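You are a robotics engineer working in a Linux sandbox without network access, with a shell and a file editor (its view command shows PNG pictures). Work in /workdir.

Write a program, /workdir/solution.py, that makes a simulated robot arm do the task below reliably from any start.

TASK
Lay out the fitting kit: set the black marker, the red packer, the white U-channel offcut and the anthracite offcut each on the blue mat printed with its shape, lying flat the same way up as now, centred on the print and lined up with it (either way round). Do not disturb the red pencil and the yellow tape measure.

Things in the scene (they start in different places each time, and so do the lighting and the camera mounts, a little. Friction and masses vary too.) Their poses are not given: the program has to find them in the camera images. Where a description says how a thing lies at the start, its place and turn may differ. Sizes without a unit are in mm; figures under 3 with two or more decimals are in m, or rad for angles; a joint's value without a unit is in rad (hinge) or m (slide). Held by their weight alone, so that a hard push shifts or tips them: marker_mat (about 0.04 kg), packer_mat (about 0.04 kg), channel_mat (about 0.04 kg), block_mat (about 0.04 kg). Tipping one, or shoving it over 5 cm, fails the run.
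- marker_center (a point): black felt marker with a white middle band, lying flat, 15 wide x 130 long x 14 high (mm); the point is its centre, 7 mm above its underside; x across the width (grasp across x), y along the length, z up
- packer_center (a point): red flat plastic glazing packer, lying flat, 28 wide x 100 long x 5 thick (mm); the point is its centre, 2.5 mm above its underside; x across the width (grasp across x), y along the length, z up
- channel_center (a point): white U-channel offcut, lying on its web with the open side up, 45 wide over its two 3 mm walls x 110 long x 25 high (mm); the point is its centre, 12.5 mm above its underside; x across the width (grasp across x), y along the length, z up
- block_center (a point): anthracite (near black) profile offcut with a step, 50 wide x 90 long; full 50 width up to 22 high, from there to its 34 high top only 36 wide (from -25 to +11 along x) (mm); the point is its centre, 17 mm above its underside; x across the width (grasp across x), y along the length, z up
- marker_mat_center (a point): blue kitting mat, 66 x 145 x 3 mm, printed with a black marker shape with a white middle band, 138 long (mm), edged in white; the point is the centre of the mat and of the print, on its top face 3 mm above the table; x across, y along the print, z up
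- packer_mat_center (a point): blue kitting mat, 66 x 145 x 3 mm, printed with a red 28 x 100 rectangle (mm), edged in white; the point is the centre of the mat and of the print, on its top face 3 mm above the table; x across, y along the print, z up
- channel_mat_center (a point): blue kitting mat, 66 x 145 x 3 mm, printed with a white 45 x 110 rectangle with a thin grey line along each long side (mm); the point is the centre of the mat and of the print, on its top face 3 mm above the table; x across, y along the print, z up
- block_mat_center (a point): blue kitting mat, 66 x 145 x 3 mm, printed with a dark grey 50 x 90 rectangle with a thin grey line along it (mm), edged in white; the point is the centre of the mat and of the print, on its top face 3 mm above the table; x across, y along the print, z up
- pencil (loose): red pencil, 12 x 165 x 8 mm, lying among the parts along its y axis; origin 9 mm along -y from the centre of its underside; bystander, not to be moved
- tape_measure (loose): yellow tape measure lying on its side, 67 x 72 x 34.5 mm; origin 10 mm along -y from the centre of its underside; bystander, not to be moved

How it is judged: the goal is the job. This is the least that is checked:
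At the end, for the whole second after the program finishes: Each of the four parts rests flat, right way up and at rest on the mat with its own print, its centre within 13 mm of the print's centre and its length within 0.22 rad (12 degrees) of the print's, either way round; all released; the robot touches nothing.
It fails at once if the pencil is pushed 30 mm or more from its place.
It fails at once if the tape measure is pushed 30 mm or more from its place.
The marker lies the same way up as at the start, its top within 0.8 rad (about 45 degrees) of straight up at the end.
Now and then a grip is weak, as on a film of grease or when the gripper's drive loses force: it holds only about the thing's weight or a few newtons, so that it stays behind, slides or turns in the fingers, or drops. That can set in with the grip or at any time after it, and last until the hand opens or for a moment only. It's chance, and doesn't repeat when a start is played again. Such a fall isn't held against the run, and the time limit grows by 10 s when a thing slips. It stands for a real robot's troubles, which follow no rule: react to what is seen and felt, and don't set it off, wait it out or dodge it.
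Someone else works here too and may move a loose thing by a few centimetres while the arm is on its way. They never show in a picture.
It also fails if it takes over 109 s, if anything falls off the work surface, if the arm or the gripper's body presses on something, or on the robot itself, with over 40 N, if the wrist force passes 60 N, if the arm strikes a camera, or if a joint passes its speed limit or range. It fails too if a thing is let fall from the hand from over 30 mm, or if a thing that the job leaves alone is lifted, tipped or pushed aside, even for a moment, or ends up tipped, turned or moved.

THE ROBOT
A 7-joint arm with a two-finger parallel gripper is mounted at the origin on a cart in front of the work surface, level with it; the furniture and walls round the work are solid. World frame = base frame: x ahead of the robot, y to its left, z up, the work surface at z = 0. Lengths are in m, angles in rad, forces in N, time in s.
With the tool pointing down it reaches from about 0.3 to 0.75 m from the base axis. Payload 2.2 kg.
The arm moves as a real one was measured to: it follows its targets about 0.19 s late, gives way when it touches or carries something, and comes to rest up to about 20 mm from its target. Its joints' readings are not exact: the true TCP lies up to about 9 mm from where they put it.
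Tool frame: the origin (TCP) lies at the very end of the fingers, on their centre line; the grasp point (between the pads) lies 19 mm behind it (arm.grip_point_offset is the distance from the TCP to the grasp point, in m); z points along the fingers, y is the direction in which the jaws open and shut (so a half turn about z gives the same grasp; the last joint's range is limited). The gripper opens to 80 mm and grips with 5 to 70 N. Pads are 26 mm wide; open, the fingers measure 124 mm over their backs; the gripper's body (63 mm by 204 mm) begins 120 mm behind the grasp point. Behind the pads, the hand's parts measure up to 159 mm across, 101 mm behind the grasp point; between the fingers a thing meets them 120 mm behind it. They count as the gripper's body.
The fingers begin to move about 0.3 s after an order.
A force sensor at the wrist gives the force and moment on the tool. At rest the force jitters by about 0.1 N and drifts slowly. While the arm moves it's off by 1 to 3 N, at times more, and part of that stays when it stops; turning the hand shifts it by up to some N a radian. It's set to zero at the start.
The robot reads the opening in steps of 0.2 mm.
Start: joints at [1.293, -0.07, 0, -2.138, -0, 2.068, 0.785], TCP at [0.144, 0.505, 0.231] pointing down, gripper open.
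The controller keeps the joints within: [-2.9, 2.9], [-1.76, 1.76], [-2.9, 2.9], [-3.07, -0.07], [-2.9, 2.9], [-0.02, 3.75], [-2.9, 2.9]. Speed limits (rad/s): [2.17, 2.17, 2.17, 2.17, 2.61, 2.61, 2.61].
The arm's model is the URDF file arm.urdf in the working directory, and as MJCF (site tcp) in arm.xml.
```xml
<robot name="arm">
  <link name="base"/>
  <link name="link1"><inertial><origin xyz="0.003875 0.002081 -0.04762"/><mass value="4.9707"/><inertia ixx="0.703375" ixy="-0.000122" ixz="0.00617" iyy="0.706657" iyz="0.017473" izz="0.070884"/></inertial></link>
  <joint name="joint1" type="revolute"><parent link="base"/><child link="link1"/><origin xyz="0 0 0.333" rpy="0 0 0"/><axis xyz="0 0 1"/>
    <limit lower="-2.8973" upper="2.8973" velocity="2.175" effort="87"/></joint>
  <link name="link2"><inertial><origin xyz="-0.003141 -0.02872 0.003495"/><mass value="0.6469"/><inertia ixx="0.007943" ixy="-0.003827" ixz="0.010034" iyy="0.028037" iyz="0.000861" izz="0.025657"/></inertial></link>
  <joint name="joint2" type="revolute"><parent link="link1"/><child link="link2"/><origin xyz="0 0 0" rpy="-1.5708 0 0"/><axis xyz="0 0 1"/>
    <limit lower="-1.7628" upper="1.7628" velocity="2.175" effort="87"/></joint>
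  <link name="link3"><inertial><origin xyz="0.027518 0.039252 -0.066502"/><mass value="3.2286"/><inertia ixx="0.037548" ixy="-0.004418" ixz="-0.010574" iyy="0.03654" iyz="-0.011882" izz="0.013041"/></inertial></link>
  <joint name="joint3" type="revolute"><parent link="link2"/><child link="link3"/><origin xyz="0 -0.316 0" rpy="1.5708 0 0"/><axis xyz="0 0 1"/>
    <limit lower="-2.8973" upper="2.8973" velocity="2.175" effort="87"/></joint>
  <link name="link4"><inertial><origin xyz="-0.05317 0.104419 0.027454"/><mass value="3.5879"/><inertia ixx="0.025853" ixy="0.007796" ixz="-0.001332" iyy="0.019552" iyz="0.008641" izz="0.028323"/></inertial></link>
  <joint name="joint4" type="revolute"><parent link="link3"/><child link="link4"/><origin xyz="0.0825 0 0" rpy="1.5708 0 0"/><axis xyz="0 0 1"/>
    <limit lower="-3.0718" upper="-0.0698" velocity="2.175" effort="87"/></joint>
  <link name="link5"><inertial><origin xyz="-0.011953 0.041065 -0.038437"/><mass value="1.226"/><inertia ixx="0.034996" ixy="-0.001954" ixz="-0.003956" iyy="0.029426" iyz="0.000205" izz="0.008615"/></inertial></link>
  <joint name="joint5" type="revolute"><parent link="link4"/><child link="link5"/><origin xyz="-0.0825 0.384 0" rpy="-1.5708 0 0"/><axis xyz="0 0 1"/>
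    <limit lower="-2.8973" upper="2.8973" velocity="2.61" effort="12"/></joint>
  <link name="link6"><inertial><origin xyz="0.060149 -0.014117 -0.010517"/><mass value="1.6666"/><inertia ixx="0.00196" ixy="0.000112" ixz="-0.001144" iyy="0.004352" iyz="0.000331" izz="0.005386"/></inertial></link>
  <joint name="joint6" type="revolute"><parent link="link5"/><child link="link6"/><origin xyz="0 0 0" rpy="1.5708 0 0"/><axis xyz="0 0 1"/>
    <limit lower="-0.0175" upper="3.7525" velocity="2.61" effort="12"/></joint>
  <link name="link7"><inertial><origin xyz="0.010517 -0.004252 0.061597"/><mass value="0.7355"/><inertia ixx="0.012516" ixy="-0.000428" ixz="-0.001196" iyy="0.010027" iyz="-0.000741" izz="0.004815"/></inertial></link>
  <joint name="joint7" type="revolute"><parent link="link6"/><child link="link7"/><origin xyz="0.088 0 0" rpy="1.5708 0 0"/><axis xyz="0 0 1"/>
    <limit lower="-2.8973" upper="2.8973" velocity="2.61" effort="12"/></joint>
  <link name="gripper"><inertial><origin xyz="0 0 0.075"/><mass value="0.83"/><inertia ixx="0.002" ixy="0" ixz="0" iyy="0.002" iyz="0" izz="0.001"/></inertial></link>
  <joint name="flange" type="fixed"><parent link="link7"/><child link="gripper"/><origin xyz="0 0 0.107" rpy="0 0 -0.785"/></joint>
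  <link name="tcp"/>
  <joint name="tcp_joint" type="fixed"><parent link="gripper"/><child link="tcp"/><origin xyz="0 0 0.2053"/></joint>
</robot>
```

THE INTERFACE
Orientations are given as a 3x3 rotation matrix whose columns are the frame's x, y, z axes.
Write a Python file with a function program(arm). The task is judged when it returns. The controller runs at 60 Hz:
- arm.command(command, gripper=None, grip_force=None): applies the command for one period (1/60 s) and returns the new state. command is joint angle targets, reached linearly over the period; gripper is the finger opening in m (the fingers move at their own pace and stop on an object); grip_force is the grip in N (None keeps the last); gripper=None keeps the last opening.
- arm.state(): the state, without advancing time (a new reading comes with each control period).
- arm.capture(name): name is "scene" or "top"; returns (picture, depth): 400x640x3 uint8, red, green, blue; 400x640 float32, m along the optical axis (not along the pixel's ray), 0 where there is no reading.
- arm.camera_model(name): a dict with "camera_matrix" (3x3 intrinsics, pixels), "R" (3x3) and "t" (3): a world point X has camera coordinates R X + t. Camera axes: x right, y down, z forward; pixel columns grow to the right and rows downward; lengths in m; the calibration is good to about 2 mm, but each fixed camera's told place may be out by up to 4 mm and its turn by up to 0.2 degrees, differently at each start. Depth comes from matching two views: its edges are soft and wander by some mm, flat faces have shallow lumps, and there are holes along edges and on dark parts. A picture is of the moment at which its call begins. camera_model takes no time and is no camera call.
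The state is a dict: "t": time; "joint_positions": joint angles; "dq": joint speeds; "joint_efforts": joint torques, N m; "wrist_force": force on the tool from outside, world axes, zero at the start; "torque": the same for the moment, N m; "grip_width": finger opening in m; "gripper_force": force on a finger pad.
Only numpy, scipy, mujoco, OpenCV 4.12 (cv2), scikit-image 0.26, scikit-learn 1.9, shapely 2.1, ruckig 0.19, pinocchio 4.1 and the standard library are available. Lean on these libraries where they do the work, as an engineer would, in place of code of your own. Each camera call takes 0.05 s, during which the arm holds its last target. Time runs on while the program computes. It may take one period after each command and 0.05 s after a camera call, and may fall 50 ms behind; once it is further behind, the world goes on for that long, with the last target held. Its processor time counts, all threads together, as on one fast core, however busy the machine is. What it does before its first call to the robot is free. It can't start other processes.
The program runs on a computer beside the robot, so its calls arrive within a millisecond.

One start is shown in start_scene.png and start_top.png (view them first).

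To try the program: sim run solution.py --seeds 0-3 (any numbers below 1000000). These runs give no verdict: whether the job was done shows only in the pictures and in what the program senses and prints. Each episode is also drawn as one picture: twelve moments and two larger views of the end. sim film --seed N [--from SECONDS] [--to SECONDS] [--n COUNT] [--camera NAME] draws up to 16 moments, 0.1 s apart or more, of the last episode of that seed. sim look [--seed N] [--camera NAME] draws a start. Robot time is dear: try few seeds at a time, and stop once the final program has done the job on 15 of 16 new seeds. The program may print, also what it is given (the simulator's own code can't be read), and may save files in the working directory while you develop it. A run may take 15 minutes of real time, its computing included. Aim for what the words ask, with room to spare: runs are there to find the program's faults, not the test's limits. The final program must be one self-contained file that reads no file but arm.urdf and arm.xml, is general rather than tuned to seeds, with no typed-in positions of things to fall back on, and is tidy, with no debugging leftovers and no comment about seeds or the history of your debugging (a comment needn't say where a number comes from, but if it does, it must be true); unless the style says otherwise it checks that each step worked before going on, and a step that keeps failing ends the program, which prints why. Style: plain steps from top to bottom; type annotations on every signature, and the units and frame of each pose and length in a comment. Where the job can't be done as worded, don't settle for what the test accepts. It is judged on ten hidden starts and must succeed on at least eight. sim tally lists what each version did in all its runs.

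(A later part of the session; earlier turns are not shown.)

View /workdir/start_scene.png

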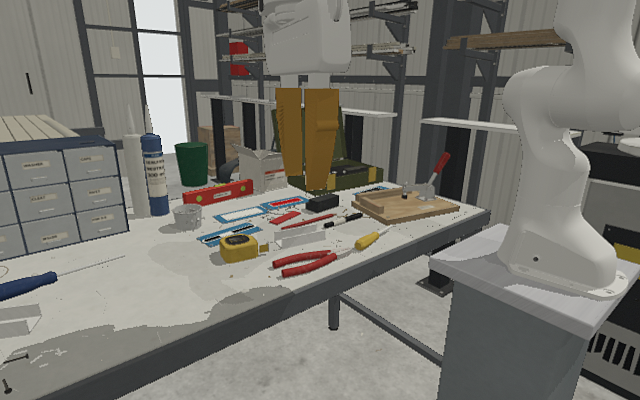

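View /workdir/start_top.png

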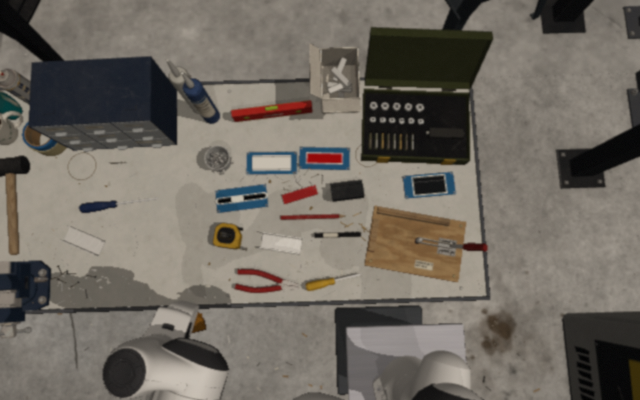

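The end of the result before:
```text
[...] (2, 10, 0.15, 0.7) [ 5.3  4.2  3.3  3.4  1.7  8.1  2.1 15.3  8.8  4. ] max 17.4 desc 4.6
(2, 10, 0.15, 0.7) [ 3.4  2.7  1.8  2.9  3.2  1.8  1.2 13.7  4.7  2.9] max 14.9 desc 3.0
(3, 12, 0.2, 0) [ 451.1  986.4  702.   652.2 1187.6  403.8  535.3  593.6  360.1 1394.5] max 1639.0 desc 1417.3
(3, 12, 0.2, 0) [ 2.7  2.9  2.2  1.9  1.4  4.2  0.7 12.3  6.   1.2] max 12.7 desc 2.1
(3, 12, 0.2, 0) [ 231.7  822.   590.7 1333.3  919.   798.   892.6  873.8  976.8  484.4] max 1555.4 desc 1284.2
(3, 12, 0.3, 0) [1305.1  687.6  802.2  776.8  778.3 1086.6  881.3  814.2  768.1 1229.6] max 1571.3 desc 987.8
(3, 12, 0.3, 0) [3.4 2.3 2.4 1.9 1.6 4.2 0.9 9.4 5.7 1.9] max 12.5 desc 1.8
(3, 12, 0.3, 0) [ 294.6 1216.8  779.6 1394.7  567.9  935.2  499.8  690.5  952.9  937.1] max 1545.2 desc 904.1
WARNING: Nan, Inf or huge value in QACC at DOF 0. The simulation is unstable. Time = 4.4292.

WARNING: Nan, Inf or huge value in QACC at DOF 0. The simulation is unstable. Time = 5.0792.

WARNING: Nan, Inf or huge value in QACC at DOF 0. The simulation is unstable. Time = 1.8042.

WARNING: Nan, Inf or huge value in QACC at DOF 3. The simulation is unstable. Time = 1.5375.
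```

```bash
cd /workdir; rm -f MUJOCO_LOG.TXT; cat > solution.py <<'E'
"""Lay out the fitting kit: set each of four parts on the mat printed with its shape.

Each round surveys the bench with the top camera, moves one part and withdraws the arm, so the
next survey also checks the result. While the arm hides the bench from above, the side camera
measures where the fingers really are and whether anything has been moved.

Units are m, rad, N and s. Points and poses are in the world frame (z = 0 on the bench) unless a
comment says otherwise. A yaw is the direction of a thing's length, about world z from world x.
"""
from __future__ import annotations

from collections import deque
from dataclasses import dataclass
from typing import Any, Callable

import cv2
import mujoco
import numpy as np
import shapely
from scipy import fft
from scipy.interpolate import CubicSpline
from scipy.optimize import least_squares, linear_sum_assignment, minimize
from scipy.spatial.transform import Rotation

Array = np.ndarray
cv2.setNumThreads(1)


class StepFailed(Exception):
    """A step did not work; the message says why."""


# ---------------------------------------------------------------- the job

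@dataclass(frozen=True)
class Part:
    name: str
    width: float       # m
    length: float      # m
    height: float      # m
    tip_height: float  # m, fingertips above the part's underside; 0 means feel for the surface
    force: float       # N, grip


MARKER = Part("marker", 0.015, 0.130, 0.014, 0.0, 25.0)
PACKER = Part("packer", 0.028, 0.100, 0.005, 0.0, 25.0)
CHANNEL = Part("channel", 0.045, 0.110, 0.025, 0.007, 25.0)
BLOCK = Part("block", 0.050, 0.090, 0.034, 0.007, 35.0)
PARTS = (MARKER, PACKER, CHANNEL, BLOCK)
MAT_WIDTH, MAT_LENGTH, MAT_HEIGHT = 0.066, 0.145, 0.003  # m

NEAT = (0.006, 0.09)        # m, rad: a part further than this from its print is set again
GOOD_ENOUGH = (0.010, 0.17)  # m, rad: the same once it has been set twice or time is short
TIDY_UNTIL = 80.0           # s
MAX_TRIES = 5               # for each part, and for surveys in a row


@dataclass(frozen=True)
class Pose:
    """Where a thing lies on the bench."""
    xy: Array   # m, world
    yaw: float  # rad

    @property
    def axes(self) -> Array:
        """Rows: the world directions along and across the thing."""
        c, s = np.cos(self.yaw), np.sin(self.yaw)
        return np.array([[c, s], [-s, c]])

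    def covers(self, points: Array, length: float, width: float) -> Array:
        """Which world points (m) lie over a length x width (m) rectangle at this pose."""
        local = np.abs((points[..., :2] - self.xy) @ self.axes.T)
        return (local[..., 0] < length / 2) & (local[..., 1] < width / 2)

    def outline(self, part: Part) -> shapely.Polygon:
        """The part's footprint at this pose (m, world)."""
        corners = np.array([[1, 1], [1, -1], [-1, -1], [-1, 1]]) * [part.length, part.width] / 2
        return shapely.Polygon(self.xy + corners @ self.axes)

    def error(self, other: Pose) -> tuple[float, float]:
        """Distance (m) and turn (rad, either way round) to another pose."""
        return float(np.linalg.norm(self.xy - other.xy)), abs(wrap_half(self.yaw - other.yaw))


def wrap_half(angle: float) -> float:
    """The angle (rad) brought within a quarter turn of zero by half turns."""
    return (angle + np.pi / 2) % np.pi - np.pi / 2


def ramp(value: Array, low: float, high: float) -> Array:
    """0 at low, 1 at high, linear between them and flat beyond."""
    return np.clip((value - low) / (high - low), 0, 1).astype(np.float32)


# ---------------------------------------------------------------- the hand's shape

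FINGER_STATIONS = np.array([0.0, 10, 18, 26, 42, 58, 74, 90, 121]) / 1000  # m behind the tip
FINGER_THICKNESS = np.array([2.7, 8.6, 13, 16.4, 22.8, 28.4, 33, 36.5, 40]) / 1000  # m
FINGER_HALF_WIDTH = 0.0125                                                 # m
BODY_START, BODY_HALF_X, BODY_HALF_Y = 0.135, 0.032, 0.102                 # m, tool frame


def finger_distance(points: Array, opening: float) -> Array:
    """Signed distance (m) from points (m, tool frame) to the fingers at an opening (m)."""
    back, out = -points[:, 2], np.abs(points[:, 1]) - opening / 2
    return np.maximum.reduce([
        np.abs(points[:, 0]) - FINGER_HALF_WIDTH, -out, -back, back - FINGER_STATIONS[-1],
        0.93 * (out - np.interp(back, FINGER_STATIONS, FINGER_THICKNESS))])


def hand_clearance(obstacles: Array, tcp: Array, rotation: Array, opening: float) -> float:
    """Least distance (m) from the hand, at a world pose and opening (m), to world points (m)."""
    points = (obstacles - tcp) @ rotation
    body = np.maximum.reduce([np.abs(points[:, 0]) - BODY_HALF_X,
                              np.abs(points[:, 1]) - BODY_HALF_Y, points[:, 2] + BODY_START])
    return float(np.minimum(finger_distance(points, opening), body).min(initial=1.0))


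def tool_rotation(yaw: float, lean: float = 0.0) -> Array:
    """Tool axes in the world: pointing down, x along yaw, leant about that axis (rad)."""
    return Rotation.from_euler("xz", [np.pi + lean, yaw]).as_matrix()


# ---------------------------------------------------------------- cameras

AREA_LOW, AREA_HIGH = np.array([0.20, -0.30]), np.array([0.80, 0.66])  # m, world xy searched
CELL = 0.003                                                           # m, search grid pitch
GRID = AREA_LOW + CELL * np.moveaxis(
    np.indices(np.round((AREA_HIGH - AREA_LOW) / CELL).astype(int)), 0, -1)


@dataclass
class View:
    """Pictures from one camera, averaged; every field has one entry for each pixel."""
    colour: Array  # red, green, blue as shares of the bench's colour
    points: Array  # m, world
    valid: Array   # whether every picture had a depth reading

    @property
    def height(self) -> Array:
        return self.points[..., 2]

    @property
    def in_area(self) -> Array:
        x, y = self.points[..., 0], self.points[..., 1]
        return (self.valid & (x > AREA_LOW[0]) & (x < AREA_HIGH[0])
                & (y > AREA_LOW[1]) & (y < AREA_HIGH[1]))

    @property
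    def blue(self) -> Array:
        r, _, b = cv2.split(self.colour)
        return ramp((b - r) / (b + r + 0.05), 0.05, 0.35)

    @property
    def red(self) -> Array:
        r, g, _ = cv2.split(self.colour)
        return ramp((r - g) / (r + g + 0.05), 0.13, 0.35)

    @property
    def dark(self) -> Array:
        return ramp(np.maximum.reduce(cv2.split(self.colour)), 0.65, 0.35)


def sample(image: Array, pixels: Array) -> Array:
    """The image interpolated at a 2-D array of (column, row) pixel positions."""
    return cv2.remap(image, pixels.astype(np.float32), None, cv2.INTER_LINEAR)


class Camera:
    """A fixed colour and depth camera whose told calibration is refined against the bench."""

    def __init__(self, arm: Any, name: str) -> None:
        model = arm.camera_model(name)
        self.arm, self.name = arm, name
        # A pixel's world point (m) is origin + depth * to_world @ (column, row, 1).
        self.to_world = model["R"].T @ np.linalg.inv(model["camera_matrix"])
        self.origin = -model["R"].T @ model["t"]
        self.bench_colour = np.ones(3, np.float32)
        self.level()

    def view(self, frames: int) -> View:
        """Average some pictures, filling small holes in the depth from around them."""
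        shots = [self.arm.capture(self.name) for _ in range(frames)]
        colour = sum(picture.astype(np.float32) for picture, _ in shots)
        total = sum(depth for _, depth in shots)
        count = sum((depth > 0).astype(np.float32) for _, depth in shots)
        nearby = cv2.GaussianBlur(total, (11, 11), 1.5) / (
            cv2.GaussianBlur(count, (11, 11), 1.5) + 1e-12)
        depth = np.where(count > 0, total / np.maximum(count, 1), nearby)
        rows, columns = np.indices(depth.shape, np.float32)
        points = cv2.transform(cv2.merge([columns * depth, rows * depth, depth]),
                               np.c_[self.to_world, self.origin])
        return View(colour / (frames * self.bench_colour), points, count == frames)

    def project(self, xy: Array, z: float | Array) -> Array:
        """Pixel positions of world points xy at heights z (m)."""
        points = np.dstack([xy, np.broadcast_to(z, xy.shape[:2])])
        rays = (points - self.origin) @ np.linalg.inv(self.to_world).T
        return rays[..., :2] / rays[..., 2:]

    def correct(self, matrix: Array, pivot: Array, shift: Array) -> None:
        """From now on report a world point p (m) as matrix @ (p - pivot) + pivot + shift."""
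        self.to_world = matrix @ self.to_world
        self.origin = matrix @ (self.origin - pivot) + pivot + shift

    def level(self) -> None:
        """Make the bench, as this camera sees it, white and the plane z = 0."""
        view = self.view(2)
        bench = view.in_area & (np.abs(view.height) < 0.012)
        points = view.points[bench][::7].astype(float)
        if len(points) < 200:
            raise StepFailed(f"the {self.name} camera does not see the bench")
        pivot = points.mean(axis=0)
        design = np.c_[points[:, :2] - pivot[:2], np.ones(len(points))]
        slope_x, slope_y, rise = least_squares(
            lambda plane: design @ plane - points[:, 2], [0, 0, pivot[2]],
            loss="cauchy", f_scale=0.0015).x
        self.correct(Rotation.from_rotvec([-slope_y, slope_x, 0]).as_matrix(), pivot,
                     np.array([0, 0, -rise]))
        self.bench_colour = np.median(view.colour[bench], axis=0)

    def align_with(self, other: Camera) -> None:
        """Shift, turn and scale this camera's world until the mats lie where the other has them."""
        own, theirs = self.view(3), other.view(1)
        own_blue, their_blue = (
            cv2.GaussianBlur(view.colour[..., 2] - view.colour[..., 0], (0, 0), blur)
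            for view, blur in ((own, 0.7), (theirs, 1.2)))
        used = (own.in_area & (np.abs(own.height) < 0.006)
                & (cv2.dilate(own.blue, np.ones((5, 9))) > 0.8))
        if used.sum() < 200:
            raise StepFailed(f"the {self.name} camera does not see the mats")
        points, wanted = own.points[used].astype(float), own_blue[used]
        pivot = points.mean(axis=0)

        def matrix(fit: Array) -> Array:
            return (1 + fit[3]) * Rotation.from_rotvec([0, 0, fit[2]]).as_matrix()

        def mismatch(fit: Array) -> float:
            """fit: shift in world x and y (m), turn (rad), change of scale."""
            moved = (points - pivot) @ matrix(fit).T + pivot
            found = sample(their_blue, other.project(moved[None, :, :2] + fit[:2], moved[:, 2]))
            return float(50 * fit[2:] @ fit[2:] - np.corrcoef(found[0], wanted)[0, 1])

        best = minimise(mismatch, np.zeros(4), np.full(4, 0.005))
        self.correct(matrix(best), pivot, np.r_[best[:2], 0])


def minimise(cost: Callable[[Array], float], start: Array, steps: Array) -> Array:
    """The local minimum near start, to a few hundredths of the given first steps."""
    simplex = np.vstack([np.zeros(len(start)), np.eye(len(start))])
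    result = minimize(lambda u: cost(start + u * steps), simplex[0], method="Nelder-Mead",
                      options={"initial_simplex": simplex, "xatol": 0.03, "fatol": 1e-3})
    return start + result.x * steps


# ---------------------------------------------------------------- finding things from above

class Template:
    """A shape scored as the mean evidence inside it less the mean in a rim just outside it."""

    YAWS = np.arange(0, np.pi, np.pi / 36)  # rad

    def __init__(self, inside: shapely.Geometry, rim: shapely.Geometry) -> None:
        """inside, rim: m, in the thing's frame with x along it and y across it."""
        lattice = np.mgrid[-0.089:0.09:0.002, -0.04425:0.045:0.0015].reshape(2, -1).T
        plus, minus = (shapely.contains_xy(region, lattice) for region in (inside, rim))
        self.points = lattice[plus | minus]
        self.weights = (plus / plus.sum() - minus / minus.sum())[plus | minus]
        kernels = np.zeros((len(self.YAWS), *GRID.shape[:2]), np.float32)
        for kernel, yaw in zip(kernels, self.YAWS):
            cells = np.round(self.points @ Pose(np.zeros(2), yaw).axes / CELL).astype(int)
            np.add.at(kernel, tuple(cells.T), self.weights)
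        self.spectra = fft.rfft2(kernels).conj()

    def search(self, camera: Camera, evidence: Array, z: float, count: int) -> list[Pose]:
        """The best few separate matches on the plane at height z (m), to the nearest cell."""
        plan = sample(evidence, camera.project(GRID, z))
        scores = fft.irfft2(self.spectra * fft.rfft2(plan), plan.shape)
        best, poses = scores.max(axis=0), []
        for _ in range(count):
            i, j = np.unravel_index(best.argmax(), best.shape)
            poses.append(Pose(GRID[i, j], self.YAWS[scores[:, i, j].argmax()]))
            best[poses[-1].covers(GRID, 1.8 * MAT_LENGTH, 1.9 * MAT_WIDTH)] = -1
        return poses

    def refine(self, camera: Camera, evidence: Array, z: float, near: Pose) -> tuple[Pose, float]:
        """The best match close to a pose on the plane at height z (m), and its score."""
        smooth = cv2.GaussianBlur(evidence, (0, 0), 0.8)

        def cost(fit: Array) -> float:
            xy = fit[:2] + self.points @ Pose(fit[:2], fit[2]).axes
            return -float(sample(smooth, camera.project(xy[None], z))[0] @ self.weights)

        best = minimise(cost, np.r_[near.xy, near.yaw], np.array([CELL, CELL, 0.05]))
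        return Pose(best[:2], best[2]), -cost(best)


def rectangle(length: float, width: float) -> shapely.Polygon:
    """Centred in a thing's own frame, with the length (m) along x."""
    return shapely.box(-length / 2, -width / 2, length / 2, width / 2)


def part_template(part: Part) -> Template:
    """The part's footprint; for the channel, its two walls as the soft depth shows them."""
    shape = rectangle(part.length, part.width)
    if part is CHANNEL:
        shape = rectangle(part.length, part.width + 0.003) - rectangle(1, part.width - 0.009)
    return Template(shape, shape.buffer(0.009, join_style="mitre") - shape)


PART_TEMPLATES = {part: part_template(part) for part in PARTS}
MAT_SHAPE = rectangle(MAT_LENGTH, MAT_WIDTH)
MAT_TEMPLATE = Template(MAT_SHAPE - rectangle(MAT_LENGTH - 0.024, MAT_WIDTH - 0.012),
                        rectangle(MAT_LENGTH + 0.012, MAT_WIDTH + 0.009) - MAT_SHAPE)
MIN_SCORE = 0.2


@dataclass
class Survey:
    """The bench as seen with the arm out of the way."""
    top: View
    side: View
    mats: dict[Part, Pose]
    parts: dict[Part, Pose]


def find_mats(camera: Camera, view: View, known: dict[Part, Pose]) -> dict[Part, Pose]:
    """Find the four blue borders; tell them apart by their prints, later by where they were."""
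    blue = view.blue * ramp(view.height, 0.045, 0.035)
    matches = [MAT_TEMPLATE.refine(camera, blue, MAT_HEIGHT, pose)
               for pose in MAT_TEMPLATE.search(camera, blue, MAT_HEIGHT, len(PARTS))]
    poses = [pose for pose, score in matches if score > MIN_SCORE]
    if len(poses) < len(PARTS) - bool(known):
        raise StepFailed(f"only {len(poses)} mats can be seen")
    if known:
        cost = np.array([[known[part].error(pose)[0] for part in PARTS] for pose in poses])
    else:
        red, dark = view.red, view.dark
        cost = -np.array([print_scores(camera, red, dark, pose) for pose in poses])
    mats = dict(known)
    for i, j in zip(*linear_sum_assignment(cost)):
        # A part hides some of its mat's border, so the earlier pose stands unless the mat moved.
        if not known or np.any(np.greater(poses[i].error(known[PARTS[j]]), (0.003, 0.05))):
            mats[PARTS[j]] = poses[i]
    return mats


def print_scores(camera: Camera, red: Array, dark: Array, mat: Pose) -> list[float]:
    """How much a mat's print looks like each of PARTS."""

    def mean(image: Array, along: list[float], across: list[float]) -> float:
        """Over spots at these distances (m) either side of the mat's centre."""
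        spots = np.dstack(np.meshgrid(np.outer([-1, 1], along), np.outer([-1, 1], across)))
        return float(sample(image, camera.project(mat.xy + spots @ mat.axes, MAT_HEIGHT)).mean())

    marker = mean(dark, [0.054, 0.058, 0.062], [0.002])
    packer = mean(red, [0.01, 0.02, 0.04], [0.006])
    block = mean(dark, [0.01, 0.02, 0.035], [0.015, 0.019])
    return [marker, packer, 1 - max(marker, packer, block), block]


def find_parts(camera: Camera, view: View, mats: dict[Part, Pose]) -> dict[Part, Pose]:
    """Find each part by its colour and by standing proud of what it lies on, unlike a print."""

    def mask(pose: Pose, length: float, width: float) -> Array:
        corners = shapely.get_coordinates(rectangle(length, width)) @ pose.axes + pose.xy
        pixels = np.round(camera.project(corners[None], MAT_HEIGHT)).astype(np.int32)
        return cv2.fillPoly(np.zeros(view.valid.shape, np.float32), pixels, 1)

    on_mat = np.maximum.reduce([mask(mat, MAT_LENGTH, MAT_WIDTH) for mat in mats.values()])
    rise = view.height - MAT_HEIGHT * on_mat
    smooth = cv2.GaussianBlur(rise, (0, 0), 1.0)
    red, dark = view.red, view.dark
    red_print = mask(mats[PACKER], PACKER.length + 0.002, PACKER.width + 0.002)
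    evidence = {
        MARKER: (0.25 + 0.75 * dark) * ramp(rise, 0.001, 0.005) * ramp(smooth, 0.022, 0.017)
        * (1 - red),
        PACKER: red * ramp(smooth, 0.02, 0.012) * (1 - red_print * ramp(smooth, 0.003, 0.001)),
        CHANNEL: ramp(rise, 0.003, 0.018) * ramp(smooth, 0.035, 0.028)
        * ramp(np.minimum.reduce(cv2.split(view.colour)), 0.3, 0.5),
        BLOCK: dark * ramp(rise, 0.002, 0.008) * ramp(smooth, 0.06, 0.05),
    }
    found = {}
    for part, template in PART_TEMPLATES.items():
        rough = template.search(camera, evidence[part], part.height / 2, 1)[0]
        z = support_height(rough, mats) + part.height / 2
        found[part], score = template.refine(camera, evidence[part], z, rough)
        if score < MIN_SCORE:
            raise StepFailed(f"the {part.name} cannot be seen lying the right way up")
    return found


def support_height(pose: Pose, mats: dict[Part, Pose]) -> float:
    """Height (m) of the surface under a pose."""
    return MAT_HEIGHT * any(mat.covers(pose.xy, MAT_LENGTH, MAT_WIDTH) for mat in mats.values())


def survey_bench(top: Camera, side: Camera, known_mats: dict[Part, Pose]) -> Survey:
    """Find all mats and parts, looking again if one is missing."""
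    for _ in range(MAX_TRIES):
        side_view, top_view = side.view(2), top.view(5)
        try:
            mats = find_mats(top, top_view, known_mats)
            return Survey(top_view, side_view, mats, find_parts(top, top_view, mats))
        except StepFailed as failure:
            reason = str(failure)
    raise StepFailed(reason)


# ---------------------------------------------------------------- watching from the side

def find_fingers(view: View, tcp: Array, rotation: Array, opening: float) -> Array:
    """How far (m, world) the orange fingers are from the supposed pose; opening in m."""
    hsv = cv2.cvtColor(view.colour, cv2.COLOR_RGB2HSV)
    orange = (cv2.inRange(hsv, (26, 0.55, 0.1), (50, 1.0, 9.0)) > 0) & view.valid
    points = (view.points[orange] - tcp) @ rotation
    points = points[finger_distance(points, opening) < 0.02]

    def cost(shift: Array) -> float:
        distance = finger_distance(points - shift, opening)
        return float(np.mean(np.log1p((distance / 0.002) ** 2)))

    if len(points) < 150:
        raise StepFailed("the side camera does not see the fingers")
    return rotation @ minimise(cost, np.zeros(3), np.full(3, 0.005))


def something_moved(before: View, now: View, pose: Pose, part: Part) -> bool:
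    """Whether the part at a pose, or a thing beside it, has shifted between two side views."""
    behind_hand = cv2.dilate((now.height > 0.045).astype(np.uint8), np.ones((5, 5))) > 0
    changed = (before.valid & now.valid & ~behind_hand & (before.height < 0.045)
               & ((np.abs(now.height - before.height) > 0.006)
                  | (np.abs(now.red - before.red) > 0.8) | (np.abs(now.blue - before.blue) > 0.8)))
    near = [pose.covers(view.points[changed], part.length + 0.06, part.width + 0.09)
            for view in (before, now)]
    return np.count_nonzero(near[0] | near[1]) > 25


def mat_moved(before: View, now: View, mat: Pose) -> bool:
    """Whether blue has appeared round a mat where the earlier side view had bare bench."""
    fresh = ((now.blue > 0.8) & (cv2.dilate(before.blue, np.ones((3, 3))) < 0.3)
             & before.valid & (before.height < 0.002))
    near = mat.covers(before.points[fresh], MAT_LENGTH + 0.08, MAT_WIDTH + 0.08)
    return np.count_nonzero(near) > 15


# ---------------------------------------------------------------- planning a transfer

@dataclass
class Plan:
    part: Part
    opening: float       # m, while the fingers go down round the part
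    room: float          # m, least gap from the fingers to the part or to its neighbours
    pick: Array          # m, world TCP
    pick_rotation: Array
    place: Array         # m, world TCP
    place_rotation: Array
    travel_z: float      # m, world height of the TCP while carrying
    blocked: bool        # another part lies where this one belongs


RELEASE_GAP = 0.005  # m, between each finger and a part that has been let go


def obstacles_for(part: Part, survey: Survey) -> Array:
    """World points (m) on top of everything but this part; colour gives the thinnest things."""
    view = survey.top
    height = np.where(cv2.medianBlur(np.ascontiguousarray(view.height), 3) > 0.006, view.height, 0)
    height = np.maximum.reduce([height, 0.008 * (view.red > 0.7), MAT_HEIGHT * (view.blue > 0.7)])
    solid = view.in_area & (height > 0)
    points = np.c_[view.points[solid][:, :2], height[solid]]
    own = survey.parts[part].covers(points, part.length + 0.016, part.width + 0.016)
    floor = support_height(survey.parts[part], survey.mats)
    return points[~own & (points[:, 2] > floor + 0.001) & (points[:, 2] < 0.25)]


def plan_transfer(part: Part, survey: Survey) -> Plan:
    """Choose the grasp with the most room, and a way to set the part down that clears the clutter."""
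    start, goal = survey.parts[part], survey.mats[part]
    obstacles = obstacles_for(part, survey)

    # Turn the part the short way, with the last joint near the middle of its range.
    turn = wrap_half(goal.yaw - start.yaw)
    middle = np.arctan2(*(start.xy + goal.xy)[::-1]) + np.pi / 4
    yaw = middle + wrap_half(start.yaw + turn / 2 - middle) - turn / 2
    start, goal = Pose(start.xy, yaw), Pose(goal.xy, yaw + turn)

    # Try gaps beside the part and shifts along it (m), preferring a grasp at its centre.
    nearby = obstacles[start.covers(obstacles, 0.14, 0.24)]
    tip_z = support_height(start, survey.mats) + part.tip_height
    grasps = []
    for shift in (0.0, -0.008, 0.008, -0.016, 0.016):
        tcp = np.r_[start.xy + shift * start.axes[0], tip_z]
        for gap in np.arange(0.003, 0.0125, 0.0015):
            room = min(gap, hand_clearance(nearby[nearby[:, 2] > tip_z - 0.003], tcp,
                                           tool_rotation(yaw), part.width + 2 * gap) - 0.001)
            grasps.append((min(room, 0.006) + 0.1 * room - 0.1 * abs(shift), room, gap, shift, tcp))
    _, room, gap, shift, pick = max(grasps, key=lambda grasp: grasp[0])

    # Beside something tall, lean the hand away and land the part on its lower long edge.
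    tall = obstacles[goal.covers(obstacles, 0.14, 0.4) & (obstacles[:, 2] > 0.04)]
    landings = []
    for lean in np.arange(-6, 7) * 0.06:
        rotation = tool_rotation(goal.yaw, lean)
        edge = np.sign(lean) * part.width / 2
        tcp = (np.r_[goal.xy + np.array([shift, -edge]) @ goal.axes, MAT_HEIGHT]
               - rotation @ [0, edge, part.tip_height])
        clearance = hand_clearance(tall, tcp, rotation, part.width + 2 * RELEASE_GAP)
        landings.append((min(clearance, 0.006) - 0.005 * abs(lean), tcp, rotation))
    _, place, place_rotation = max(landings, key=lambda landing: landing[0])

    route = shapely.LineString([start.xy, goal.xy]).buffer(part.length / 2 + 0.01)
    passed = obstacles[shapely.contains_xy(route, obstacles[:, :2]) & (obstacles[:, 2] < 0.06), 2]
    travel_z = max(HOVER_Z, passed.max(initial=0) + part.tip_height + 0.025)
    blocked = any(goal.outline(part).distance(pose.outline(other)) < 0.003
                  for other, pose in survey.parts.items() if other is not part)
    return Plan(part, part.width + 2 * gap, room, pick, tool_rotation(yaw), place, place_rotation,
                travel_z, blocked)


# ---------------------------------------------------------------- moving the arm

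PERIOD = 1 / 60                          # s
HOVER_Z = 0.06                           # m, world: fingertips clear of all the loose things
LOOKOUT = np.array([0.14, 0.46, 0.27])   # m, world TCP: the arm hides the bench from no camera
JOINT_SPEED = 1.4                        # rad/s, peak
MODEL = mujoco.MjModel.from_xml_path("arm.xml")


class Robot:
    """Straight-line TCP moves, with feedback against the arm's lag and friction."""

    def __init__(self, arm: Any) -> None:
        self.arm, self.data = arm, mujoco.MjData(MODEL)
        self.state = arm.state()
        self.targets = deque([self.state["joint_positions"]] * 5, maxlen=5)  # rad, newest last
        self.integral = np.zeros(7)     # rad
        self.offset = np.zeros(3)       # m, world: TCP as seen less TCP by the joints' readings
        self.forces = deque([0.0], maxlen=8)  # N, recent upward wrist forces
        self.opening, self.grip = 0.08, 25.0  # m, N

    def forward(self, joints: Array) -> tuple[Array, Array]:
        """World TCP position (m) and rotation at joint angles (rad)."""
        self.data.qpos[:] = joints
        mujoco.mj_kinematics(MODEL, self.data)
        tcp = self.data.site("tcp")
        return tcp.xpos + self.offset, tcp.xmat.reshape(3, 3).copy()

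    def inverse(self, tcp: Array, rotation: Array, joints: Array) -> Array:
        """Joint angles (rad) near the given ones for a world pose (m), leaving joint 3 alone."""
        joints, jacobian, free = joints.copy(), np.zeros((6, 7)), [0, 1, 3, 4, 5, 6]
        for _ in range(12):
            position, axes = self.forward(joints)
            error = np.r_[tcp - position, cv2.Rodrigues(rotation @ axes.T)[0].ravel()]
            if np.abs(error).max() < 5e-5 and np.all(
                    (joints > MODEL.jnt_range[:, 0] + 0.05) & (joints < MODEL.jnt_range[:, 1] - 0.05)):
                return joints
            mujoco.mj_comPos(MODEL, self.data)
            mujoco.mj_jacSite(MODEL, self.data, jacobian[:3], jacobian[3:], MODEL.site("tcp").id)
            joints[free] += np.linalg.solve(jacobian[:, free], error)
        raise StepFailed(f"{np.round(tcp, 3)} is out of reach")

    @property
    def pose(self) -> tuple[Array, Array]:
        """Where the TCP is now (m, world)."""
        return self.forward(self.state["joint_positions"])

    def step(self, target: Array) -> None:
        """One control period towards joint angles (rad); feedback allows for the arm's delay."""
        self.targets.append(target)
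        older, due, _, previous, _ = self.targets
        error = due - self.state["joint_positions"]
        speed_error = (due - older) / PERIOD - self.state["dq"]
        self.integral = np.clip(self.integral + 8 * PERIOD * np.clip(error, -0.008, 0.008),
                                -0.05, 0.05)
        command = (target + 0.13 * (target - previous) / PERIOD + 1.6 * error + self.integral
                   + np.array([0.08, 0.08, 0.05, 0.05, 0, 0, 0]) * speed_error)
        self.state = self.arm.command(command, self.opening, self.grip)
        self.forces.append(self.state["wrist_force"][2])

    def wait(self, seconds: float, done: Callable[[], bool] = lambda: False) -> None:
        """Hold the target for a time (s), or until done."""
        for _ in range(round(seconds / PERIOD)):
            self.step(self.targets[-1])
            if done():
                return

    def settle(self, tolerance: float) -> None:
        """Give the TCP a moment to come to rest within a distance (m) of its target."""
        goal = self.forward(self.targets[-1])[0]
        self.wait(0.12)
        self.wait(0.9, lambda: np.linalg.norm(self.pose[0] - goal) < tolerance
                  and np.abs(self.state["dq"]).max() < 0.02)

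    def halt(self) -> None:
        """Stop where the arm is."""
        self.targets.extend([self.state["joint_positions"]] * 5)

    def move(self, tcp: Array, rotation: Array, acceleration: float,
             stop: Callable[[], bool] = lambda: False) -> bool:
        """Go straight to a world pose (m) at a peak acceleration (m/s2); False if stopped early."""
        knots = [self.targets[-1]]
        start, axes = self.forward(knots[0])
        turn = Rotation.from_matrix(rotation @ axes.T).as_rotvec()
        swing = np.arctan2(tcp[1], tcp[0]) - np.arctan2(start[1], start[0])
        if abs(knots[0][6] + swing - turn[2]) > np.pi:
            turn *= 1 - 2 * np.pi / np.linalg.norm(turn)  # the last joint must go the long way
        shares = np.linspace(0, 1, 13)
        for share in shares[1:]:
            knots.append(self.inverse(start + share * (tcp - start),
                                      cv2.Rodrigues(share * turn)[0] @ axes, knots[-1]))
        path = CubicSpline(shares, knots)
        # A minimum-jerk move peaks at 1.875 d/T in speed and 5.77 d/T^2 in acceleration.
        duration = max(0.25, 1.875 * np.abs(path(shares, 1)).max() / JOINT_SPEED,
                       np.sqrt(5.77 * np.linalg.norm(tcp - start) / acceleration))
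        u = np.linspace(0, 1, round(duration / PERIOD) + 1)[1:]
        for target in path(u ** 3 * (10 - 15 * u + 6 * u ** 2)):
            self.step(target)
            if stop():
                self.halt()
                return False
        return True

    def creep(self, distance: float, stop: Callable[[], bool]) -> bool:
        """Go slowly up by at most a distance (m, down if negative); True if stopped early."""
        start = self.targets[-1]
        tcp, rotation = self.forward(start)
        end = self.inverse(tcp + [0, 0, distance], rotation, start)
        for target in np.linspace(start, end, round(abs(distance) / 0.02 / PERIOD)):
            self.step(target)
            if stop():
                self.halt()
                return True
        return False

    def pushed_up(self, force: float) -> Callable[[], bool]:
        """A test for the hand being pushed up by a force (N) more than it is now."""
        limit = np.mean(self.forces) + force
        return lambda: min(self.forces[-1], self.forces[-2]) > limit

    def ease_off(self) -> None:
        """Rise just enough to stop pressing on what the hand has touched."""
        z = self.pose[0][2]
        self.creep(0.012, lambda: self.pose[0][2] > z + 0.0002)

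    def set_fingers(self, opening: float, grip: float) -> None:
        """Move the fingers towards an opening (m) with a grip (N) and wait until they stop."""
        self.opening, self.grip = opening, grip
        self.wait(0.35)
        for _ in range(12):
            width = self.state["grip_width"]
            self.wait(0.1)
            if abs(self.state["grip_width"] - width) < 0.0003:
                return

    def holds(self, part: Part) -> bool:
        """Whether the fingers are stopped at the part's width."""
        return abs(self.state["grip_width"] - part.width) < 0.004

    def locate_hand(self, view: View) -> None:
        """Correct the TCP position by where a side view shows the fingers."""
        offset = self.offset + find_fingers(view, *self.pose, self.state["grip_width"])
        if np.linalg.norm(offset) > 0.025:
            raise StepFailed("the fingers are seen too far from where the joints put them")
        self.offset = offset

    def withdraw(self) -> None:
        """Rise clear of the bench, then leave the cameras' view of it."""
        tcp, rotation = self.forward(self.targets[-1])
        if tcp[2] < HOVER_Z - 0.01:
            self.move(tcp - rotation[:, 2] * (HOVER_Z - tcp[2]), rotation, 0.7)
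        swing = np.arctan2(LOOKOUT[1], LOOKOUT[0]) - np.arctan2(tcp[1], tcp[0])
        self.move(LOOKOUT, tool_rotation(np.arctan2(rotation[1, 0], rotation[0, 0]) + swing), 1.8)
        self.settle(0.02)


# ---------------------------------------------------------------- the steps

def pick_up(robot: Robot, side: Camera, survey: Survey, plan: Plan) -> None:
    """Hover, check the hand and the part from the side, go down, grip and lift."""
    part, rotation = plan.part, plan.pick_rotation
    robot.opening = plan.opening
    robot.move(np.r_[plan.pick[:2], HOVER_Z], rotation, 1.5)
    robot.settle(0.004)
    view = side.view(2)
    robot.locate_hand(view)
    if something_moved(survey.side, view, survey.parts[part], part):
        raise StepFailed("something was moved while the arm was on its way")

    robot.move(np.r_[plan.pick[:2], max(part.height + 0.012, 0.028)], rotation, 0.6)
    robot.settle(np.clip(plan.room / 3, 0.0015, 0.003))
    standoff = 0.0 if part.tip_height else 0.006  # m, covered by touch
    if not robot.move(plan.pick + [0, 0, standoff], rotation, 0.3, robot.pushed_up(6.0)):
        raise StepFailed("the fingers met something on the way down")
    robot.settle(0.002)
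    if standoff:
        if not robot.creep(-standoff - 0.012, robot.pushed_up(2.0)):
            raise StepFailed("the fingertips did not find the bench")
        robot.ease_off()

    robot.set_fingers(0.0, part.force)
    if not robot.holds(part):
        raise StepFailed(f"the fingers closed to {1000 * robot.state['grip_width']:.0f} mm")
    if not robot.move(np.r_[plan.pick[:2], plan.travel_z], rotation, 0.5,
                      lambda: not robot.holds(part)):
        raise StepFailed("it slipped out on lifting")


def carry(robot: Robot, plan: Plan, over: Array, rotation: Array) -> None:
    """Take the held part to above a world TCP position (m)."""
    robot.move(np.r_[over[:2], plan.travel_z], rotation, 0.9)
    robot.settle(0.004)
    if not robot.holds(plan.part):
        raise StepFailed("it slipped out on the way")


def set_down(robot: Robot, part: Part, tcp: Array, rotation: Array) -> None:
    """Lower the held part to about a world TCP pose (m), until it is felt to land, and let go."""
    if robot.move(tcp + [0, 0, 0.007], rotation, 0.4, robot.pushed_up(5.0)):
        robot.settle(0.002)
        robot.creep(-0.018, robot.pushed_up(2.0))
    above = robot.pose[0][2] - tcp[2]
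    if above > 0.006:
        # It has slid or turned in the fingers: a light grip lets the surface push it flat.
        pressed = robot.pushed_up(6.0)
        robot.set_fingers(0.0, 5.0)
        robot.creep(-above, pressed)
    robot.ease_off()
    robot.set_fingers(part.width + 2 * RELEASE_GAP, part.force)


def transfer(robot: Robot, side: Camera, survey: Survey, plan: Plan) -> None:
    """Move one part to its mat."""
    pick_up(robot, side, survey, plan)
    carry(robot, plan, plan.place, plan.place_rotation)
    view = side.view(2)
    if mat_moved(survey.side, view, survey.mats[plan.part]):
        carry(robot, plan, plan.pick, plan.pick_rotation)
        set_down(robot, plan.part, plan.pick, plan.pick_rotation)
        raise StepFailed("its mat was moved, so it was put back")
    robot.locate_hand(view)
    set_down(robot, plan.part, plan.place, plan.place_rotation)


def lay_out_kit(arm: Any) -> None:
    """Survey, move one part and withdraw, until a survey shows every part on its print."""
    top, side = Camera(arm, "top"), Camera(arm, "scene")
    side.align_with(top)
    robot = Robot(arm)
    tries, placings = dict.fromkeys(PARTS, 0), dict.fromkeys(PARTS, 0)
    mats: dict[Part, Pose] = {}
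    while True:
        survey = survey_bench(top, side, mats)
        mats = survey.mats
        errors = {part: survey.parts[part].error(mats[part]) for part in PARTS}
        late = arm.state()["t"] > TIDY_UNTIL
        plans = [plan_transfer(part, survey) for part in PARTS if np.any(
            np.greater(errors[part], GOOD_ENOUGH if late or placings[part] > 1 else NEAT))]
        if not plans:
            break
        # Taking the free-lying parts first makes room round the others.
        plan = min(plans, key=lambda plan: (plan.blocked, placings[plan.part], -plan.room))
        if tries[plan.part] == MAX_TRIES:
            raise StepFailed(f"the {plan.part.name} is not on its print after {MAX_TRIES} tries")
        tries[plan.part] += 1
        try:
            transfer(robot, side, survey, plan)
            placings[plan.part] += 1
        except StepFailed as failure:
            print(f"{robot.state['t']:.1f} s, {plan.part.name}: {failure}; looking again")
            robot.set_fingers(plan.opening, plan.part.force)
        robot.withdraw()
    for part, (distance, turn) in errors.items():
        print(f"{part.name}: {1000 * distance:.1f} mm and {np.degrees(turn):.1f} deg from its print")


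def program(arm: Any) -> None:
    try:
        lay_out_kit(arm)
    except StepFailed as failure:
        print(f"Stopped: {failure}")
E
cat > dev/off.py <<'E'
import sys,glob,pickle,time; sys.path[:0]=['.','dev']
from solution import *; import solution as S
np.set_printoptions(precision=1,suppress=True,linewidth=200)
class Fake:
    def __init__(s,D): s.D=D; s.i=0
    def camera_model(s,n): return s.D[n+'_m']
    def capture(s,n): s.i+=1; return s.D[n][s.i%len(s.D[n])]
    def state(s): return s.D['s']
sc=[]; _r=Template.refine
def r(*a): o=_r(*a); sc.append(round(o[1],2)); return o
Template.refine=r
def draw(top,sv,k=3):
    im=cv2.resize(np.clip(sv.top.colour[...,::-1]*190,0,255).astype('u1'),None,fx=k,fy=k,interpolation=cv2.INTER_CUBIC)
    for p,c in zip(PARTS,[(0,255,0),(0,255,255),(255,0,255),(255,255,0)]):
        for po,l,w,z in((sv.parts[p],p.length,p.width,p.height/2),(sv.mats[p],MAT_LENGTH,MAT_WIDTH,.003)):
            xy=shapely.get_coordinates(rectangle(l,w))@po.axes+po.xy
            cv2.polylines(im,np.round((top.project(xy[None],z)+.5)*k-.5).astype('i4'),True,c)
    return im[120*k:290*k,190*k:470*k]
if __name__=='__main__':
  T=[]
  for f in sorted(glob.glob('data/s*.pkl')):
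    a=Fake(pickle.load(open(f,'rb'))); t0=time.process_time(); sc.clear()
    top,side=Camera(a,'top'),Camera(a,'scene'); p0=side.view(4).points[215,300]; side.align_with(top); p1=side.view(4).points[215,300]; t1=time.process_time()
    sv=survey_bench(top,side,{}); t2=time.process_time()
    pl=[plan_transfer(p,sv) for p in PARTS]; t3=time.process_time()
    rb=Robot(a); rb.locate_hand(sv.side)
    print(f,'%.2f %.2f %.2f'%(t1-t0,t2-t1,t3-t2),(p1-p0)*1e3,rb.offset*1e3,sc,np.array([p.room for p in pl])*1e3,np.degrees([np.arccos(-p.place_rotation[2,2]) for p in pl]))
    T.append(draw(top,sv,2))
  cv2.imwrite('pics/m.png',np.vstack([np.hstack(T[i:i+3]) for i in range(0,15,3)]))
  a=Fake(pickle.load(open('data/s1.pkl','rb'))); top,side=Camera(a,'top'),Camera(a,'scene'); side.align_with(top); sv=survey_bench(top,side,{})
  for c in pickle.load(open('data/ex1.pkl','rb'))['C']:
    a.D.update(c); rb=Robot(a); v=side.view(2); rb.locate_hand(v); print(rb.offset*1e3,[something_moved(sv.side,v,sv.parts[p],p) for p in PARTS])
E
OMP_NUM_THREADS=1 OPENBLAS_NUM_THREADS=1 python3 dev/off.py
```

View /workdir/pics/m.png

```text
data/s0.pkl 0.05 0.13 0.03 [4.5 3.6 0. ] [-0.2  2.6 -2.4] [0.6, 0.57, 0.47, 0.48, 0.5, 0.81, 0.34, 0.84] [12.  12.   6.7  9.6] [0. 0. 0. 0.]
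data/s1.pkl 0.07 0.12 0.04 [-6.5  6.4 -0.1] [-6.7  6.2 -2.2] [0.61, 0.62, 0.5, 0.46, 0.5, 0.81, 0.45, 0.85] [12.   6.  12.   8.1] [0. 0. 0. 0.]
data/s13.pkl 0.06 0.12 0.03 [3.7 2.  0. ] [ 1.   4.  -2.6] [0.57, 0.54, 0.46, 0.44, 0.48, 0.81, 0.4, 0.85] [10.5 10.5 12.   9.2] [0.  0.  3.4 0. ]
data/s17.pkl 0.07 0.11 0.04 [-9.2  0.7 -0. ] [-7.7  3.3 -2.4] [0.57, 0.59, 0.49, 0.47, 0.51, 0.8, 0.38, 0.82] [12. 12. 12. 12.] [0. 0. 0. 0.]
data/s18.pkl 0.06 0.13 0.03 [-1.8  9.7  0. ] [-1.4  7.5 -1.8] [0.61, 0.59, 0.49, 0.46, 0.48, 0.81, 0.28, 0.86] [ 4.5 12.  -6.7 12. ] [0. 0. 0. 0.]
data/s2.pkl 0.06 0.12 0.04 [ 3.4 -0.7  0. ] [-0.3  2.4 -2.2] [0.61, 0.58, 0.49, 0.46, 0.49, 0.8, 0.35, 0.81] [12.  12.  12.   7.9] [ 0.   3.4  0.  10.3]
data/s20.pkl 0.06 0.14 0.04 [ 1.5 -2.1 -0. ] [-4.3 -2.5 -3. ] [0.62, 0.59, 0.44, 0.42, 0.54, 0.81, 0.39, 0.81] [12. 12. 12. 12.] [0. 0. 0. 0.]
data/s23.pkl 0.06 0.13 0.04 [ 2.6 -0.7  0. ] [-1.5  1.4 -1.7] [0.62, 0.61, 0.5, 0.45, 0.49, 0.81, 0.25, 0.84] [12.  12.  -5.7 10.8] [0. 0. 0. 0.]
data/s25.pkl 0.06 0.11 0.04 [4.4 2.3 0.1] [-7.5  1.3 -1.8] [0.61, 0.52, 0.47, 0.44, 0.48, 0.8, 0.4, 0.85] [12. 12. 12. 12.] [0. 0. 0. 0.]
data/s3.pkl 0.05 0.14 0.04 [-1.9 -4.5 -0. ] [-5.1 -2.6 -1.5] [0.59, 0.61, 0.48, 0.44, 0.48, 0.8, 0.29, 0.85] [12.  11.5 -5.7 12. ] [3.4 0.  0.  0. ]
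data/s37.pkl 0.05 0.11 0.04 [ 1.9  1.7 -0. ] [ 0.1  2.7 -1.1] [0.62, 0.6, 0.47, 0.49, 0.48, 0.81, 0.27, 0.85] [10.5 12.   9.  12. ] [0. 0. 0. 0.]
data/s4.pkl 0.06 0.12 0.04 [-5.9  1.4 -0. ] [-6.2  3.5 -2.5] [0.62, 0.61, 0.51, 0.49, 0.5, 0.81, 0.37, 0.82] [12.  12.  12.   1.2] [ 0.  17.2  0.   0. ]
data/s5.pkl 0.06 0.13 0.03 [-8.9 -0.  -0. ] [-4.3  2.1 -2.3] [0.58, 0.59, 0.48, 0.49, 0.5, 0.81, 0.4, 0.84] [12. 12. 12. 12.] [0. 0. 0. 0.]
data/s6.pkl 0.06 0.11 0.04 [-1.8 -1.9  0. ] [-3.  -0.  -2.4] [0.57, 0.58, 0.45, 0.48, 0.48, 0.8, 0.44, 0.81] [12. 12. 12. 12.] [0. 0. 0. 0.]
data/s7.pkl 0.06 0.12 0.03 [-2.1  4.  -0.1] [-3.7  1.2 -1.4] [0.62, 0.57, 0.47, 0.44, 0.52, 0.81, 0.36, 0.85] [12.   8.8 12.  10.5] [0. 0. 0. 0.]
[-6.8  6.1 -2.1] [np.False_, np.False_, np.False_, np.False_]
[-5.6  5.6  5.2] [np.False_, np.False_, np.False_, np.False_]
[-5.5  6.8 -3. ] [np.False_, np.False_, np.False_, np.False_]
[-5.3  6.4 -3.9] [np.False_, np.False_, np.False_, np.False_]
[-3.2  7.6 -1.9] [np.False_, np.False_, np.False_, np.False_]
[-4.9  7.5 -5. ] [np.False_, np.False_, np.False_, np.False_]
[-2.7  4.7 -2.9] [np.False_, np.False_, np.False_, np.False_]
[-8.3  8.7 -4.8] [np.False_, np.False_, np.False_, np.False_]
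[-9.4  7.3  0.2] [np.False_, np.False_, np.False_, np.False_]
```

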